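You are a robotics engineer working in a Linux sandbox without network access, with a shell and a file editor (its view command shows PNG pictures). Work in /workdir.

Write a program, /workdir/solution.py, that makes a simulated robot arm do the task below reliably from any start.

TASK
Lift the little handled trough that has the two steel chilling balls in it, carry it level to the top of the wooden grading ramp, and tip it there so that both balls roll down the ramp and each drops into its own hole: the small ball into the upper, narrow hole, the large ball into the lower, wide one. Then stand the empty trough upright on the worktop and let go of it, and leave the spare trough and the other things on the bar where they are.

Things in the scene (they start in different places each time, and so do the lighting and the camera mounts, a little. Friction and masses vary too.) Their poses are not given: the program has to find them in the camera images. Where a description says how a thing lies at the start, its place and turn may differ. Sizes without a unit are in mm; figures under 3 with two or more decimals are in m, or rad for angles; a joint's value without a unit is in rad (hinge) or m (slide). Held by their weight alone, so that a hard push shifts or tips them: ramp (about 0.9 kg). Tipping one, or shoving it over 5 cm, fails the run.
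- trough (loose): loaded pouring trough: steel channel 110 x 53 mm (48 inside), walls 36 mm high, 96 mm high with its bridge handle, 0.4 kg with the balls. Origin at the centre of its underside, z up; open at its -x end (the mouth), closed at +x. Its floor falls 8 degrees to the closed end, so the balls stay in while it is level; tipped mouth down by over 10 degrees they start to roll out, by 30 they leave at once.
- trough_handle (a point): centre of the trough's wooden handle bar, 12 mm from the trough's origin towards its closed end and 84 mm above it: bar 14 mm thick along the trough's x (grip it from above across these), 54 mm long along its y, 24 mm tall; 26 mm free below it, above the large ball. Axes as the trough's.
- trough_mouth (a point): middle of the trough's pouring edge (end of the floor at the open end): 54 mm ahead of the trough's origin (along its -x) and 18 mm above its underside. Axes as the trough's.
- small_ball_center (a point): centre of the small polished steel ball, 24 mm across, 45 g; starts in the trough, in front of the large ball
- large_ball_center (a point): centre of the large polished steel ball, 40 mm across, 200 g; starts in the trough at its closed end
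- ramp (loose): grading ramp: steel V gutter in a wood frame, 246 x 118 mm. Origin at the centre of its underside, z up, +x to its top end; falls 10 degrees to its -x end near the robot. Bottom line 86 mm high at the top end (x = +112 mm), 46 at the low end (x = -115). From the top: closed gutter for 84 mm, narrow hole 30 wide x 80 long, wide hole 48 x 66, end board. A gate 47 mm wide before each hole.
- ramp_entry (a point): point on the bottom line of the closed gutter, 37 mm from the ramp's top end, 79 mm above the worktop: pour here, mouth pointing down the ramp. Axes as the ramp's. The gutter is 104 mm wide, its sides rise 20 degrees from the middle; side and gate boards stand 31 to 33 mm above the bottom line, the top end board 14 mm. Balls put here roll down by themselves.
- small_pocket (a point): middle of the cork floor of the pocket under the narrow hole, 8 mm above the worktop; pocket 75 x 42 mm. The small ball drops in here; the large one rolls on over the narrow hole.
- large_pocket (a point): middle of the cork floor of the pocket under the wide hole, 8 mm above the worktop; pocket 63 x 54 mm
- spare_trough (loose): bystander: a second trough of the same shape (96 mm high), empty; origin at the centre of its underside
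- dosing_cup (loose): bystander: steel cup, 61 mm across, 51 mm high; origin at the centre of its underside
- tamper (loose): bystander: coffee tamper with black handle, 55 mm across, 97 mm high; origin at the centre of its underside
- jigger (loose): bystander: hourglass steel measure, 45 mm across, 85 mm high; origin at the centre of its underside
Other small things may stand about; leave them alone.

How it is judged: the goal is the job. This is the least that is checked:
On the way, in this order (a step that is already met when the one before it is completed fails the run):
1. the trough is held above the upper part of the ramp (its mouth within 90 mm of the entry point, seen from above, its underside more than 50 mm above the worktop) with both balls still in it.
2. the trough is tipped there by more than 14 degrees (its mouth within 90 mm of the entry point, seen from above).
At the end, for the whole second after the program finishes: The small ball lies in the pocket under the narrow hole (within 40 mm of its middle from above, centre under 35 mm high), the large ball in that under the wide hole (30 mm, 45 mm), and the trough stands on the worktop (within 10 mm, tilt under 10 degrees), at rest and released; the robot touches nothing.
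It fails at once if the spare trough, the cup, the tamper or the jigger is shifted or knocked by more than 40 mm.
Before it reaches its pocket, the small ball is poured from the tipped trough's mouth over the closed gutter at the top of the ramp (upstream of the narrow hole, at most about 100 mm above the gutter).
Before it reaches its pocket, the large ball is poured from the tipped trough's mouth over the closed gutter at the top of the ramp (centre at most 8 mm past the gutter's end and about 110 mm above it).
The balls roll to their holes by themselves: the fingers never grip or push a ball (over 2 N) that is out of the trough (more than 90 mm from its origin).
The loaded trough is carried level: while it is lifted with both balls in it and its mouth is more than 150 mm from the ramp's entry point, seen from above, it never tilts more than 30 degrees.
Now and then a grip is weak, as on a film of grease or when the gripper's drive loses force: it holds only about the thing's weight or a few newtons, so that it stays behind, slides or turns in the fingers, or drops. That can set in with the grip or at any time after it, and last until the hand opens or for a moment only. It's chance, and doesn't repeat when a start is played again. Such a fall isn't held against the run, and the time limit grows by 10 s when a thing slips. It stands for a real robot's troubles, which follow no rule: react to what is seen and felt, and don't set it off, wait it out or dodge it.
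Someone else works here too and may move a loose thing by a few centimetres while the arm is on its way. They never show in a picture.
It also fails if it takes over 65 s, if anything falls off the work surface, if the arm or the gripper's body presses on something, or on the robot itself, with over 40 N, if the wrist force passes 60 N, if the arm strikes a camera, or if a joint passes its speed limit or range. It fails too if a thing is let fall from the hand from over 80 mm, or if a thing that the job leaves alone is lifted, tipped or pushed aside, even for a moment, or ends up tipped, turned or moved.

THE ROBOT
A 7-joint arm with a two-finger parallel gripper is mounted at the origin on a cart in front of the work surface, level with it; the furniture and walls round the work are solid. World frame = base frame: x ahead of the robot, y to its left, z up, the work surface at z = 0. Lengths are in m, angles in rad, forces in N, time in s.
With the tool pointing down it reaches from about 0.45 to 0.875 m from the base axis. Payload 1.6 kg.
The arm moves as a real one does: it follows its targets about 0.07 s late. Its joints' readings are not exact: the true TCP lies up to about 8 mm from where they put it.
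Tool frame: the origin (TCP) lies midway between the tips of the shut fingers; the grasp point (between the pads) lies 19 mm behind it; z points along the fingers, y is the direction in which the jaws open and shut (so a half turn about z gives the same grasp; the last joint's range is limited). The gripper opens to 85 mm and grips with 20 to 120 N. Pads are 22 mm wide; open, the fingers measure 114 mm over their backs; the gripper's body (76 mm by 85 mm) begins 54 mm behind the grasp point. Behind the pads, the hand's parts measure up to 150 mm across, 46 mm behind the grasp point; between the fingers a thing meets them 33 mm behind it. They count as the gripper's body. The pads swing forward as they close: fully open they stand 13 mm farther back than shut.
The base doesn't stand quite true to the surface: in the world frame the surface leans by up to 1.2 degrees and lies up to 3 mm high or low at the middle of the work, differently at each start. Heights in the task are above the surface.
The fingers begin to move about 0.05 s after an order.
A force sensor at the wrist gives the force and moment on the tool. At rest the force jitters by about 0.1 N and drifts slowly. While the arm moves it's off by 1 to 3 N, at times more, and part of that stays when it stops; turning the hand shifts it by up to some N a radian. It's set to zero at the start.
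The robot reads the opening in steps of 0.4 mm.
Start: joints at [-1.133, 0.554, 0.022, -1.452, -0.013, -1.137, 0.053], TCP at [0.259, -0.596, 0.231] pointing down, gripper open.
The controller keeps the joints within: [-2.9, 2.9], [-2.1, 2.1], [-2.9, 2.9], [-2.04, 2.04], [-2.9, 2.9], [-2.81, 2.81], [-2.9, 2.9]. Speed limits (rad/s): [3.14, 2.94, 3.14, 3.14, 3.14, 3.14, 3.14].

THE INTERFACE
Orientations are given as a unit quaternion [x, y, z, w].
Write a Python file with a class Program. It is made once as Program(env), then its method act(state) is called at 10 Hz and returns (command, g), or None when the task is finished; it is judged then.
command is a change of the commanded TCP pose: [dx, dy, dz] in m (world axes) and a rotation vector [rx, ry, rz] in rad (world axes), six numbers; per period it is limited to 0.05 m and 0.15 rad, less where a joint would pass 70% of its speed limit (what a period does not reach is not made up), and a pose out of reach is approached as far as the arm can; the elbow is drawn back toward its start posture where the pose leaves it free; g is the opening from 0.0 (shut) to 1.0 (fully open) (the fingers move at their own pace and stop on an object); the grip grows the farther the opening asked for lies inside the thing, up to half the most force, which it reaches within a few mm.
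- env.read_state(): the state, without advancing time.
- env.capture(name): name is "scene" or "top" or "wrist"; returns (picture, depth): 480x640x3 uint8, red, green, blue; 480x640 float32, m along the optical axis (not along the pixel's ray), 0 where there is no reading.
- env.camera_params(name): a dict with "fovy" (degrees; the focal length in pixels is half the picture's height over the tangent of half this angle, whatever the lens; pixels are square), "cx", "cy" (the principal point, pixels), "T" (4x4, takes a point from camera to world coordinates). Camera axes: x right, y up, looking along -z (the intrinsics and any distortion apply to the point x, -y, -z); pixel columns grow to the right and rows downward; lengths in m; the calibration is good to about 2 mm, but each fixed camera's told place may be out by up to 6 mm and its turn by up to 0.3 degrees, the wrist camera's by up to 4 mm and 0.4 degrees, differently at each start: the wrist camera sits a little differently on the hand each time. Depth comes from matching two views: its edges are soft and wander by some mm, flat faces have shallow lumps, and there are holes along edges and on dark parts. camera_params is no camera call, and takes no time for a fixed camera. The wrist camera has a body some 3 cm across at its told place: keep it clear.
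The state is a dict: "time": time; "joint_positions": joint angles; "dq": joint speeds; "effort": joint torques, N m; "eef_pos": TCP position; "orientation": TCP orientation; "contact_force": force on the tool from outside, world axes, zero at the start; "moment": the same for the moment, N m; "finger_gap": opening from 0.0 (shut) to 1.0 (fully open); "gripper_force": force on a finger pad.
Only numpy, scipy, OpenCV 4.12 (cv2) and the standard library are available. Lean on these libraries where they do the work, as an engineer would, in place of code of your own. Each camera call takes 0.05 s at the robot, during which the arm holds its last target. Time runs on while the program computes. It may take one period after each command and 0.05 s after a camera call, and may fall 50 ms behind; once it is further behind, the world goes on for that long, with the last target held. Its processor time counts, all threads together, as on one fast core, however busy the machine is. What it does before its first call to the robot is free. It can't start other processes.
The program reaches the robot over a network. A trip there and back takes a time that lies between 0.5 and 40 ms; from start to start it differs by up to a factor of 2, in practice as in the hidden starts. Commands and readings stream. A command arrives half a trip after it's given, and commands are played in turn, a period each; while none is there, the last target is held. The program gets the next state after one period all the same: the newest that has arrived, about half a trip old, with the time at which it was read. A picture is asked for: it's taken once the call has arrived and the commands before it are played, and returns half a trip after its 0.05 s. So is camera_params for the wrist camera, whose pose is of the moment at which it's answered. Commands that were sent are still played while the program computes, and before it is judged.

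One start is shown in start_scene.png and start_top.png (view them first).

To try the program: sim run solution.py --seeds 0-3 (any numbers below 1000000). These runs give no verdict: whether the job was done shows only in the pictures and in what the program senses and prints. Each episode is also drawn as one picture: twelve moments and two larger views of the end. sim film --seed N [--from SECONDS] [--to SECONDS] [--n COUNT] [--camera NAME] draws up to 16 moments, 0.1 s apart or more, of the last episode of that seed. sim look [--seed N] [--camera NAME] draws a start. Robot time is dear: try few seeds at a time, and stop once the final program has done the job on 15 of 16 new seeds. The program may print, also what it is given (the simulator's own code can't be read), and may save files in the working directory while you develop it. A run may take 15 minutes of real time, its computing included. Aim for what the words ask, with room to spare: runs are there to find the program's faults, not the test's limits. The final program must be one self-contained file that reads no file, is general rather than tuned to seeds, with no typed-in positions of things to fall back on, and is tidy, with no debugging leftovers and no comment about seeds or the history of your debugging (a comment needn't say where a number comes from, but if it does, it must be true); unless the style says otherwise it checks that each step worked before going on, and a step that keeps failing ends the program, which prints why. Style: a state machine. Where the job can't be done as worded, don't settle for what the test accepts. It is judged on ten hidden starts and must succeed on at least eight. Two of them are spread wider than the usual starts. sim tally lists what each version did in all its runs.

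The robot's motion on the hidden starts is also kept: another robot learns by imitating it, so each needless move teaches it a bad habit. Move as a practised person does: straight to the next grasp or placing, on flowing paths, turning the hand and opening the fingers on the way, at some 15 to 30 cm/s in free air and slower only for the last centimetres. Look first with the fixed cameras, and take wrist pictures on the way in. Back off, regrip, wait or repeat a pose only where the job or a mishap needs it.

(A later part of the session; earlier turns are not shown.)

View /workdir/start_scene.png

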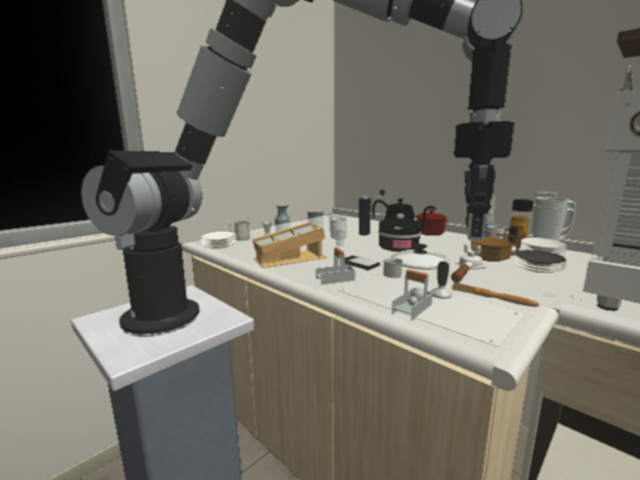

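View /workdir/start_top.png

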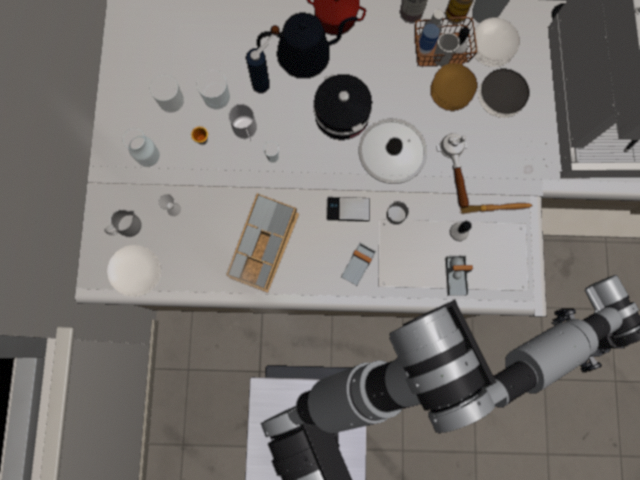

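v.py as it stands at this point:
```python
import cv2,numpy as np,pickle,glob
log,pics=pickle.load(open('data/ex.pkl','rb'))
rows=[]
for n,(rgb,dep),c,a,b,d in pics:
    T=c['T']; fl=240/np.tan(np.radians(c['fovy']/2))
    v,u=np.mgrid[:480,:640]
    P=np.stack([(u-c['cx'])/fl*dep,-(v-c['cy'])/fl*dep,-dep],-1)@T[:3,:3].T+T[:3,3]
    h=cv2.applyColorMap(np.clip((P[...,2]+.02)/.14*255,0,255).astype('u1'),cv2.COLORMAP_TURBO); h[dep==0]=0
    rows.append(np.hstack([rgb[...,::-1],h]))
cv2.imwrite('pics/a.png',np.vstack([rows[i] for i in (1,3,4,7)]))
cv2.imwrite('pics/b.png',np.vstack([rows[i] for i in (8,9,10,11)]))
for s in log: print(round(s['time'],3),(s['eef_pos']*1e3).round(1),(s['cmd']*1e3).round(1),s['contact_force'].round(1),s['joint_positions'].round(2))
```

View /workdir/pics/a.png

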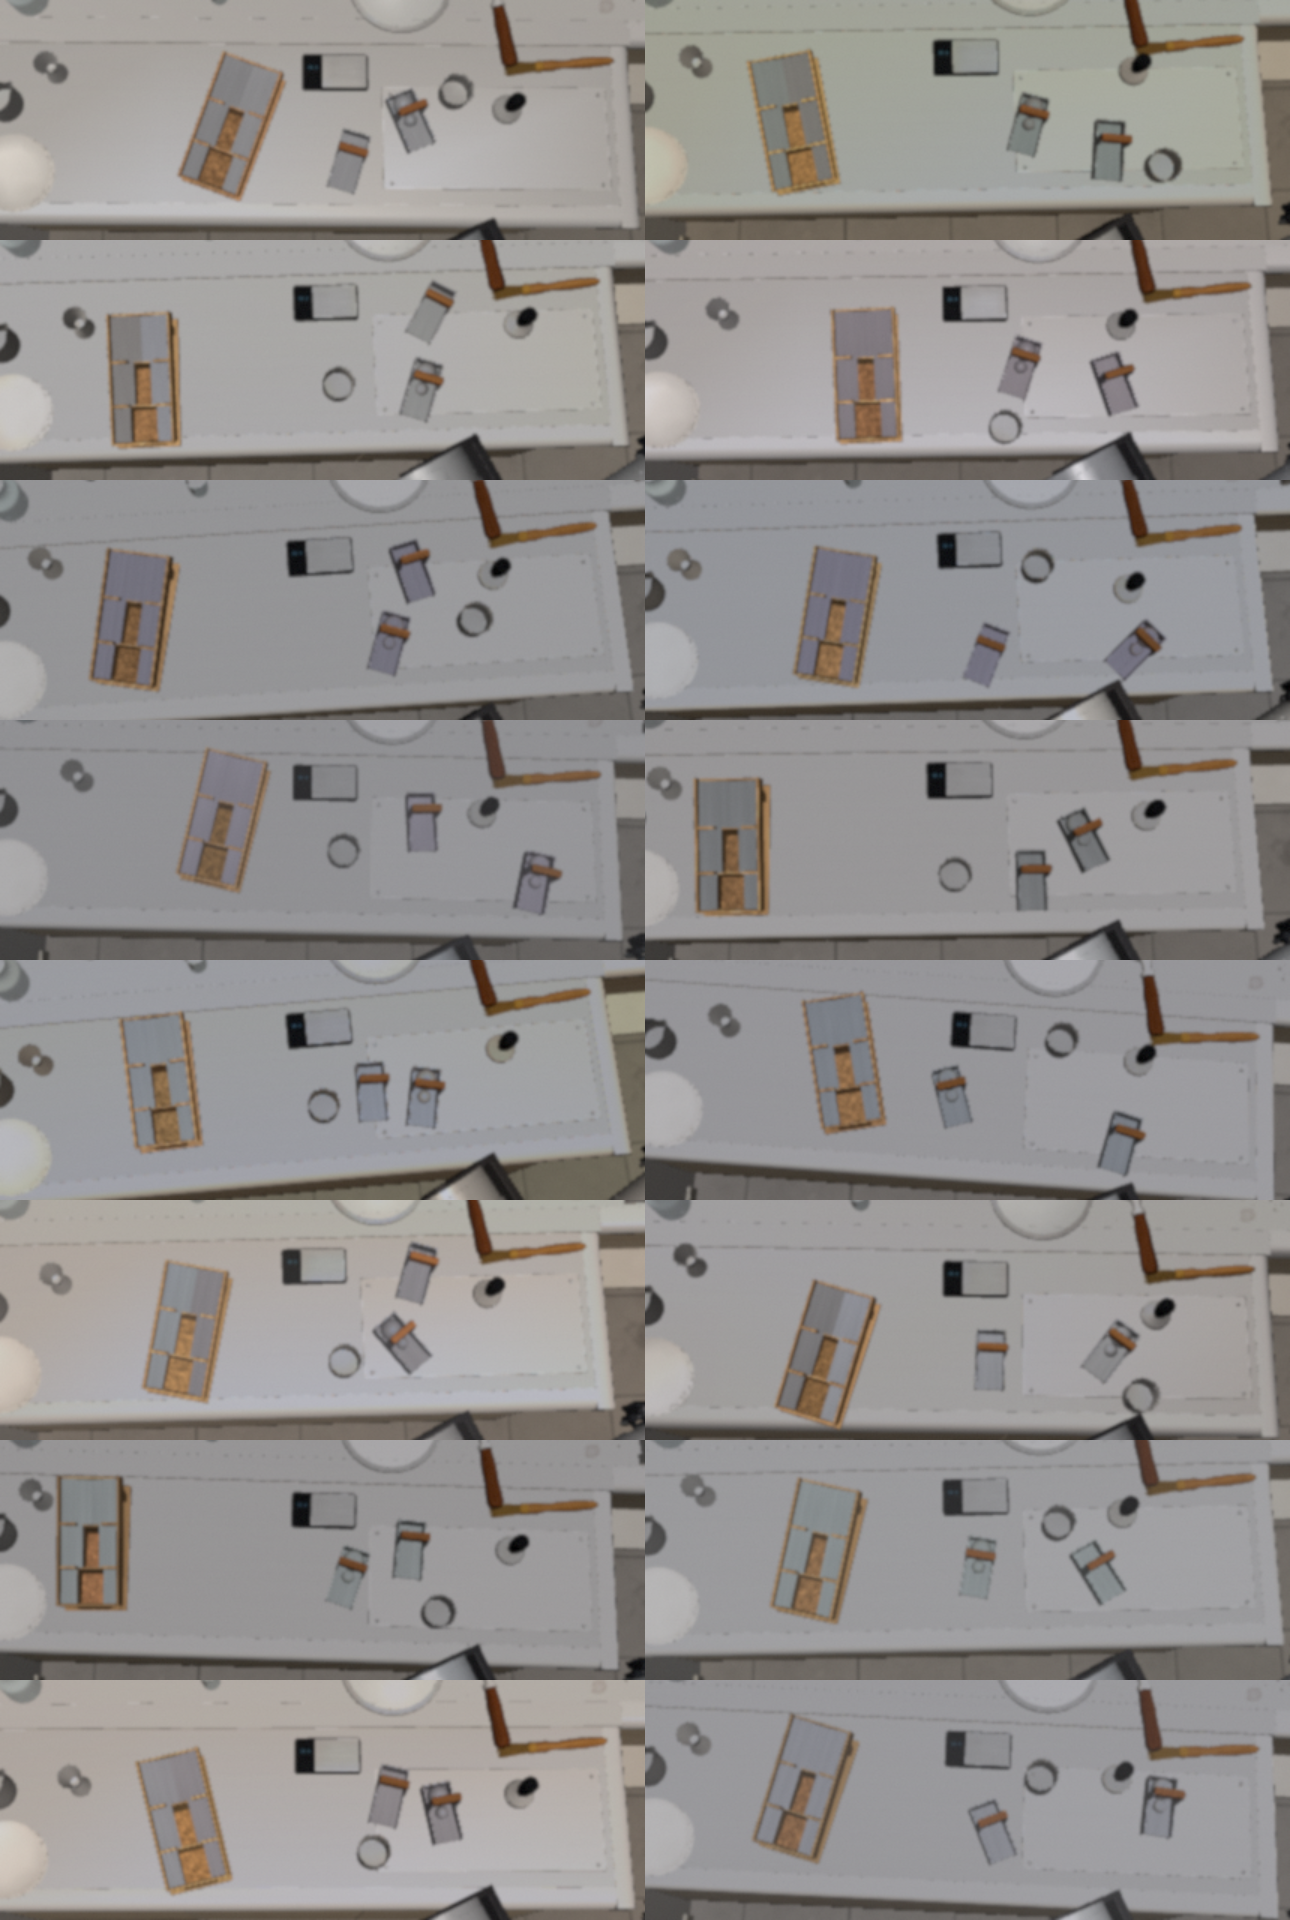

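```bash
cd /workdir; cat > p1.py <<'E'
"""Pour two steel balls from a handled trough down a grading ramp, then stand the trough down.

The top camera gives the layout. The wrist camera refines the trough and the ramp on the way
in, by fitting their known shapes to its depth pictures. `Program` is the state machine.
Lengths are in metres, except in the shape models, which are written in millimetres.
"""
from collections import deque

import cv2
import numpy as np
from scipy import ndimage
from scipy.spatial import ConvexHull, cKDTree
from scipy.spatial.transform import Rotation

cv2.setNumThreads(1)

PERIOD = 0.1
EXPOSURE = 0.05                              # a picture is this old when it is sent
MAX_OPENING = 0.085
PAD_CENTRE = 0.019                           # grasp point behind the TCP
REACH = (0.45, 0.82)

HANDLE = np.array([0.012, 0.0, 0.084])       # in the trough's frame
MOUTH = np.array([-0.054, 0.0, 0.018])
TROUGH_HEIGHT = 0.096
ENTRY = np.array([0.075, 0.0, 0.079])        # in the ramp's frame
SMALL_POCKET = np.array([-0.009, 0.0, 0.008])
LARGE_POCKET = np.array([-0.082, 0.0, 0.008])
RAMP_HEIGHT = 0.119


# ---------------------------------------------------------------- poses

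def pose(position=(0, 0, 0), yaw=0.0, pitch=0.0, roll=0.0):
    T = np.eye(4)
    T[:3, :3] = Rotation.from_euler("ZYX", [yaw, pitch, roll]).as_matrix()
    T[:3, 3] = position
    return T


def apply(T, points):
    return np.asarray(points) @ T[:3, :3].T + T[:3, 3]


def to_local(T, points):
    return (np.asarray(points) - T[:3, 3]) @ T[:3, :3]


def yaw_of(T):
    return np.arctan2(T[1, 0], T[0, 0])


def tilt_of(T):
    return np.arccos(np.clip(T[2, 2], -1, 1))


def wrap(angle):
    return (angle + np.pi) % (2 * np.pi) - np.pi


def tool_pose(state):
    T = pose(state["eef_pos"])
    T[:3, :3] = Rotation.from_quat(state["orientation"]).as_matrix()
    return T


def between(A, B, share):
    T = pose(A[:3, 3] + share * (B[:3, 3] - A[:3, 3]))
    turn = Rotation.from_matrix(B[:3, :3] @ A[:3, :3].T).as_rotvec()
    T[:3, :3] = Rotation.from_rotvec(share * turn).as_matrix() @ A[:3, :3]
    return T


# ---------------------------------------------------------------- shape models

def box(xs, ys, zs, lift=lambda x, y: 0.0):
    """Surface points and normals of a box (mm) whose heights are raised by a linear lift(x, y)."""
    spans, faces = (xs, ys, zs), []
    shear = np.array([lift(xs[1], ys[0]) - lift(xs[0], ys[0]),
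                      lift(xs[0], ys[1]) - lift(xs[0], ys[0]), 0.0]) / np.ptp(spans, axis=1)
    for axis in range(3):
        for end, sign in enumerate((-1, 1)):
            ticks = [np.linspace(a, b, int((b - a) / 2.5) + 2) for a, b in spans]
            ticks[axis] = [spans[axis][end]]
            points = np.stack(np.meshgrid(*ticks), -1).reshape(-1, 3).astype(float)
            points[:, 2] += lift(points[:, 0], points[:, 1])
            normal = sign * (np.eye(3)[axis] - (shear if axis == 2 else 0))
            normal /= np.linalg.norm(normal)
            faces.append(np.c_[points / 1000, np.tile(normal, (len(points), 1))])
    return np.vstack(faces)


class Shape:
    """A rigid thing's surface, and the means to fit it to measured points."""
    VOXEL = 0.003

    def __init__(self, boxes):
        surface = np.vstack(boxes)
        self.points, self.normals = surface[:, :3], surface[:, 3:]
        self.low, self.high = self.points.min(0), self.points.max(0)
        self.corner = self.low - 0.02
        empty = np.ones(((self.high + 0.02 - self.corner) / self.VOXEL).astype(int) + 1, bool)
        empty[tuple(np.rint((self.points - self.corner) / self.VOXEL).astype(int).T)] = False
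        distance = ndimage.distance_transform_edt(empty) * self.VOXEL
        self.closeness = np.exp(-0.5 * (distance / 0.005) ** 2).astype(np.float32)

    def contains(self, T, points, margin):
        local = to_local(T, points)
        return np.all((local > self.low - margin) & (local < self.high + margin), axis=-1)

    def search(self, T, points, radius, turns):
        """The shift along the worktop and turn, near T, that puts most points on the surface."""
        local = to_local(T, thin(points, 250))
        steps = np.arange(-radius, radius + 1e-6, 0.006)
        shifts = np.stack(np.meshgrid(steps, steps, [0.0]), -1).reshape(-1, 1, 3)
        best, best_score = T, 0.0
        for turn in turns:
            cells = (to_local(pose(yaw=turn), local) - shifts - self.corner) / self.VOXEL
            scores = ndimage.map_coordinates(self.closeness, cells.T, order=0).sum(0)
            if scores.max() > best_score:
                best_score = scores.max()
                best = T @ pose(yaw=turn) @ pose(shifts[scores.argmax(), 0])
        return best

    def refine(self, T, points, eye, gates, free):
        """Point-to-plane ICP over the `free` ones of (x, y, z, rx, ry, rz), in the thing's axes."""
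        facing = np.einsum("ij,ij->i", self.normals, to_local(T, eye) - self.points) > 0
        surface, normals = self.points[facing], self.normals[facing]
        tree = cKDTree(surface, balanced_tree=False)
        points = thin(points, 1200)
        damping = np.diag(np.array([1, 1, 1, 0.002, 0.002, 0.002])[free])
        for gate in gates:
            local = to_local(T, points)
            distance, nearest = tree.query(local, distance_upper_bound=gate)
            near = np.isfinite(distance)
            local, normal = local[near], normals[nearest[near]]
            error = np.einsum("ij,ij->i", surface[nearest[near]] - local, normal)
            jacobian = np.c_[normal, np.cross(local, normal)][:, free]
            weighted = jacobian.T / (1 + (3 * error / gate) ** 2)
            step = np.zeros(6)
            step[free] = -np.linalg.solve(weighted @ jacobian + damping, weighted @ error)
            T = T @ pose(step[:3], *step[:2:-1])
        return T

    def agreement(self, T, points):
        """How many points lie on the surface, and their share of those within the outline."""
        inside = to_local(T, points[self.contains(T, points, 0.006)])
        cells = (inside - self.corner) / self.VOXEL
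        hits = int((ndimage.map_coordinates(self.closeness, cells.T, order=0) > 0.8).sum())
        return hits, hits / max(len(inside), 1)


def thin(points, count):
    return points[::len(points) // count + 1]


def trough_floor(x, y=0.0):
    return 18 - (x + 54) * np.tan(np.radians(8))


def ramp_line(x, y=0.0):
    return 86 + (x - 112) * np.tan(np.radians(10))


def ramp_gutter(x, y):
    return ramp_line(x) + np.abs(y) * np.tan(np.radians(20))


def mirrored(xs, ys, *rest):
    return [box(xs, ys, *rest), box(xs, (-ys[1], -ys[0]), *rest)]


TROUGH = Shape([
    box((-54, 52), (-24, 24), (-2, 0), trough_floor),
    *mirrored((-55, 55), (24, 26.5), (0, 36)),              # walls
    box((52.5, 55), (-24, 24), (0, 36)),                    # closed end
    *mirrored((5, 19), (24, 26.5), (36, 72)),               # posts
    box((5, 19), (-27, 27), (72, 96)),                      # handle
])
RAMP = Shape([
    *mirrored((28, 112), (0, 52), (-2, 0), ramp_gutter),    # closed gutter
    *mirrored((-50, 28), (15, 52), (-2, 0), ramp_gutter),   # beside the narrow hole
    *mirrored((-115, -50), (24, 52), (-2, 0), ramp_gutter),  # beside the wide hole
    *mirrored((-117, 116), (52, 57), (-10, 32), ramp_line),  # side boards
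    *mirrored((25, 30), (23.5, 52), (8, 31), ramp_line),    # gates
    *mirrored((-54, -49), (23.5, 52), (8, 31), ramp_line),
    box((112, 117), (-52, 52), (70, 100)),                  # top end board
    box((-121, -115), (-52, 52), (8, 76)),                  # low end board
    box((-50, -45), (-24, 24), (8, 52)),                    # wall between the pockets
])
ON_WORKTOP = [0, 1, 5]
UPRIGHT = [0, 1, 2, 5]
ANY_POSE = [0, 1, 2, 3, 4, 5]


# ---------------------------------------------------------------- pictures

class View:
    """One picture as points in the world; `good` leaves out holes and smeared edges."""

    def __init__(self, picture, depth, params, T, stride):
        self.T, self.eye, self.params, self.stride = T, T[:3, 3], params, stride
        self.focal = depth.shape[0] / 2 / np.tan(np.radians(params["fovy"]) / 2)
        rows, cols = np.ogrid[:depth.shape[0]:stride, :depth.shape[1]:stride]
        depth = cv2.medianBlur(depth, 3)[::stride, ::stride]
        right, up = np.broadcast_arrays(cols - params["cx"], params["cy"] - rows)
        self.rays = np.dstack([right, up, np.full(depth.shape, -self.focal)]) @ T[:3, :3].T
        self.points = self.eye + self.rays * (depth / self.focal)[..., None]
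        self.valid = depth > 0
        spread = cv2.morphologyEx(depth, cv2.MORPH_GRADIENT, np.ones((3, 3), np.uint8))
        self.good = self.valid & (spread < 7 * stride * depth / self.focal)
        self.rgb = np.ascontiguousarray(picture[::stride, ::stride])
        hue, saturation, value = cv2.split(cv2.cvtColor(self.rgb, cv2.COLOR_RGB2HSV))
        self.wood = (hue >= 3) & (hue <= 25) & (saturation > 95) & (value > 20)

    def pixel(self, points):
        """Row and column of world points."""
        x, y, z = to_local(self.T, points).T
        return np.array([self.params["cy"] + self.focal * y / z,
                         self.params["cx"] - self.focal * x / z]) / self.stride

    def worktop(self, guess, band):
        """The worktop's frame (z = 0 on it) from the points near the guessed one, or None."""
        points = self.points[self.good]
        points = points[(np.abs(to_local(guess, points)[:, 2]) < band)
                        & (np.hypot(points[:, 0], points[:, 1]) < REACH[1] + 0.1)
                        & (points[:, 0] > REACH[0] - 0.1)]
        if len(points) < 1500:
            return None
        points = thin(points, 4000)
        terms, kept = np.c_[points[:, :2], np.ones(len(points))], np.ones(len(points), bool)
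        for _ in range(5):
            plane = np.linalg.lstsq(terms[kept], points[kept, 2], rcond=None)[0]
            error = np.abs(terms @ plane - points[:, 2])
            kept = error < 3 * np.median(error)
        return pose((0, 0, plane[2]), 0, -np.arctan(plane[0]), np.arctan(plane[1]))


def standing(worktop, xy, yaw):
    """The pose of a thing that stands on the worktop at the world's (x, y)."""
    normal = worktop[:3, 2]
    z = worktop[2, 3] - normal[:2] @ np.asarray(xy) / normal[2]
    T = worktop @ pose(yaw=yaw)
    T[:3, 3] = [*xy, z]
    return T


class Layout:
    """A map of how high things stand on the worktop, and of where it is bare."""
    CELL = 0.005
    CORNER = np.array([0.2, -0.85])
    SIZE = (160, 340)
    TALLEST = 0.2                            # anything higher in the top picture is the arm

    def __init__(self, view, worktop):
        height = to_local(worktop, view.points)[..., 2]
        seen = view.valid & (height < self.TALLEST) & (height > -0.025)
        self.measured = self.raster(view.points[seen], height[seen])
        grey = cv2.cvtColor(view.rgb, cv2.COLOR_RGB2GRAY)
        dark = grey < 0.84 * cv2.medianBlur(grey, 61)
        thing = seen & (dark | (cv2.blur(height, (3, 3)) > 0.022))
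        # Thin steel things read too low from afar, so each is taken to be as high as a trough.
        self.heights = self.raster(view.points[thing], np.maximum(height[thing], TROUGH_HEIGHT))
        covered = self.raster(view.points[seen], np.ones(seen.sum()))
        self.surface = cv2.morphologyEx(covered, cv2.MORPH_CLOSE, np.ones((3, 3), np.uint8)) > 0
        self.centres = self.CORNER + self.CELL * np.dstack(np.indices(self.SIZE))

    def cells(self, points):
        index = np.rint((points[..., :2] - self.CORNER) / self.CELL).astype(int)
        return tuple(np.moveaxis(np.clip(index, 0, np.subtract(self.SIZE, 1)), -1, 0))

    def raster(self, points, values):
        grid = np.zeros(self.SIZE, np.float32)
        np.maximum.at(grid, self.cells(points), values.astype(np.float32))
        return grid


def find_ramp(view, worktop, layout):
    """The ramp's pose from the top picture, or None."""
    heights = cv2.medianBlur(np.minimum(layout.measured, 0.14), 3)
    half = 30
    grid = layout.CELL * (np.dstack(np.indices((2 * half + 1,) * 2)) - half)
    padded = cv2.copyMakeBorder(heights, half, half, half, half, cv2.BORDER_CONSTANT)
    wood = view.points[view.wood & view.valid]
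    wooden = cv2.blur(layout.raster(wood, np.ones(len(wood))), (21, 21)) > 0.05
    best_score, best = 0.6, None
    for yaw in np.radians(np.arange(-90, 91, 10)):
        x, y = np.moveaxis(grid @ pose(yaw=yaw)[:2, :2], -1, 0) * 1000
        hole = (x < 28) & (np.abs(y) < np.where(x < -50, 24, 15))
        template = np.where((np.abs(x) < 119) & (np.abs(y) < 57) & ~hole, ramp_gutter(x, y), 0)
        scores = wooden * cv2.matchTemplate(padded, template.astype(np.float32) / 1000,
                                            cv2.TM_CCOEFF_NORMED)
        if scores.max() > best_score:
            best_score = scores.max()
            best = standing(worktop, layout.centres.reshape(-1, 2)[scores.argmax()], yaw)
    if best is None:
        return None
    # The frame's top edge shows more sharply in colour than in depth.
    frame = view.wood & view.valid & RAMP.contains(best, view.points, 0.025)
    eye, rays = to_local(best, view.eye), view.rays[frame] @ best[:3, :3]
    slope = np.array([-np.tan(np.radians(10)), 0, 1])
    reach = ((ramp_line(0) + 32) / 1000 - eye @ slope) / (rays @ slope)
    outline = apply(best, eye + rays * reach[:, None])
    return RAMP.refine(best, view.points[view.good & RAMP.contains(best, view.points, 0.02)],
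                       view.eye, [0.02] * 4 + [0.012] * 4, UPRIGHT)


def find_troughs(view, worktop, ramp):
    """Poses of the standing troughs in the top picture, the fullest first."""
    height = to_local(worktop, view.points)[..., 2]
    labels, _ = ndimage.label(view.wood)
    found = []
    for label, window in enumerate(ndimage.find_objects(labels), 1):
        blob = labels[window] == label
        heights = height[window][blob & view.valid[window]]
        if not 40 < blob.sum() < 250 or len(heights) < 10:
            continue
        if not 0.055 < np.percentile(heights, 80) < 0.125:
            continue
        eye, rays = to_local(worktop, view.eye), view.rays[window][blob] @ worktop[:3, :3]
        bar = apply(worktop, eye + rays * ((HANDLE[2] + 0.003 - eye[2]) / rays[:, 2:]))[:, :2]
        centre = bar.mean(0)
        variances, axes = np.linalg.eigh(np.cov(bar.T))
        width, length = np.sqrt(12 * variances)
        if not (0.04 < length < 0.072 and width < 0.032 and np.hypot(*centre) < REACH[1] + 0.05):
            continue
        if RAMP.contains(ramp, [*centre, 0.05], 0.0):
            continue
        # Of the two ways round, the mouth is taken to face the robot until the wrist has looked.
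        axis = axes[:, 0] * np.sign(axes[0, 0])
        T = standing(worktop, centre - HANDLE[0] * axis, np.arctan2(axis[1], axis[0]))
        x, y, z = np.moveaxis(to_local(T, view.points), -1, 0)
        bed = view.valid & (np.abs(y) < 0.016) & (np.abs(x - HANDLE[0]) < 0.04) & (z < 0.12)
        under = bed & ~ndimage.binary_dilation(view.wood)
        found.append((z[under].mean() if under.any() else 0.0, T))
    return [(round(f*1e3),T) for f, T in sorted(found, key=lambda item: -item[0])]
E
cat > t1.py <<'E'
from p1 import *
import pickle,time,glob
ims=[];ms=[]
for f in sorted(glob.glob('data/s??.pkl')):
    rgb,dep,c=pickle.load(open(f,'rb'))['top']; t=time.process_time()
    v=View(rgb,dep,c,c['T'],1); w=v.worktop(pose(),.03); L=Layout(v,w); r=find_ramp(v,w,L); tr=find_troughs(v,w,r)
    print(f,round(time.process_time()-t,2),np.degrees(tilt_of(w)).round(2),(r[:3,3]*1e3).round(),np.degrees(yaw_of(r)).round(1),[(s,(T[:2,3]*1e3).round().tolist(),round(np.degrees(yaw_of(T)))) for s,T in tr])
    im=cv2.resize(rgb[...,::-1],None,fx=2,fy=2)
    def dr(T,pts,col): cv2.polylines(im,[(v.pixel(apply(T,np.array(pts)/1e3))[::-1].T*2+.5).round().astype(int)],True,col)
    dr(r,[(116,55,118),(116,-55,118),(-118,-55,77),(-118,55,77)],(0,255,0))
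    for i,(s,T) in enumerate(tr): dr(T,[(-55,26,36),(55,26,36),(55,-26,36),(-55,-26,36)],(0,0,255) if i==0 else (255,0,0))
    ims.append(im[330:650,300:1080]); m=np.dstack([L.heights*2000,L.heights*2000,~L.surface*120.]).clip(0,255).astype('u1')[::-1,::-1]; ms.append(cv2.resize(m,None,fx=2,fy=2,interpolation=0))
cv2.imwrite('pics/a.png',np.vstack([np.hstack(ims[i:i+2]) for i in range(0,16,2)]))
cv2.imwrite('pics/b.png',np.vstack([np.hstack(ms[i:i+2]) for i in range(0,16,2)]))
E
python3 t1.py
```

View /workdir/pics/a.png

View /workdir/pics/b.png

```text
data/s00.pkl 0.48 0.56 [509.  96.   3.] -19.6 [(27, [537.0, -240.0], 23), (20, [460.0, -125.0], -17)]
data/s01.pkl 0.46 1.03 [495. 225.  -2.] 10.7 [(32, [494.0, -204.0], -17), (15, [443.0, -351.0], -7)]
data/s02.pkl 0.44 0.88 [485. 248.   2.] 1.7 [(28, [458.0, -273.0], -19), (17, [607.0, -299.0], -31)]
data/s03.pkl 0.44 1.06 [483. 101.   2.] 2.1 [(28, [500.0, -188.0], -20), (15, [466.0, -362.0], 16)]
data/s04.pkl 0.45 0.82 [514. 258. -12.] -10.4 [(27, [451.0, -211.0], -20), (19, [585.0, -268.0], 13)]
data/s05.pkl 0.45 1.0 [494. 157.   2.] -10.6 [(25, [422.0, -403.0], -48), (15, [422.0, -124.0], -24)]
data/s06.pkl 0.44 0.64 [541.  91.   4.] -11.2 [(29, [445.0, -496.0], -12), (21, [555.0, -284.0], 2)]
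data/s07.pkl 0.44 1.15 [496. 321.   7.] 1.9 [(27, [509.0, -329.0], 23), (15, [434.0, -228.0], 0)]
data/s08.pkl 0.44 0.4 [541. 197.   1.] 3.5 [(29, [476.0, -285.0], -13), (19, [495.0, -190.0], -2)]
data/s09.pkl 0.44 0.87 [541. 155.  -2.] 12.4 [(25, [502.0, -45.0], 18), (21, [435.0, -366.0], -14)]
data/s10.pkl 0.43 0.9 [495. 144.   6.] -13.2 [(28, [473.0, -258.0], 38), (19, [608.0, -294.0], -17)]
data/s11.pkl 0.45 0.7 [464. 172.  -2.] -17.9 [(23, [482.0, -349.0], -37), (21, [462.0, -127.0], -1)]
data/s12.pkl 0.45 0.98 [539. 339.   3.] 2.8 [(24, [496.0, -142.0], -18), (19, [551.0, -259.0], -5)]
data/s13.pkl 0.44 0.44 [527. 200.   4.] -11.2 [(34, [503.0, -98.0], -11), (20, [490.0, -320.0], 28)]
data/s14.pkl 0.44 0.71 [493. 172.  -6.] 15.1 [(29, [515.0, -303.0], 11), (19, [547.0, -205.0], -14)]
data/s15.pkl 0.44 0.94 [526. 218.  15.] -11.4 [(30, [532.0, -435.0], -6), (16, [471.0, -130.0], 24)]
```

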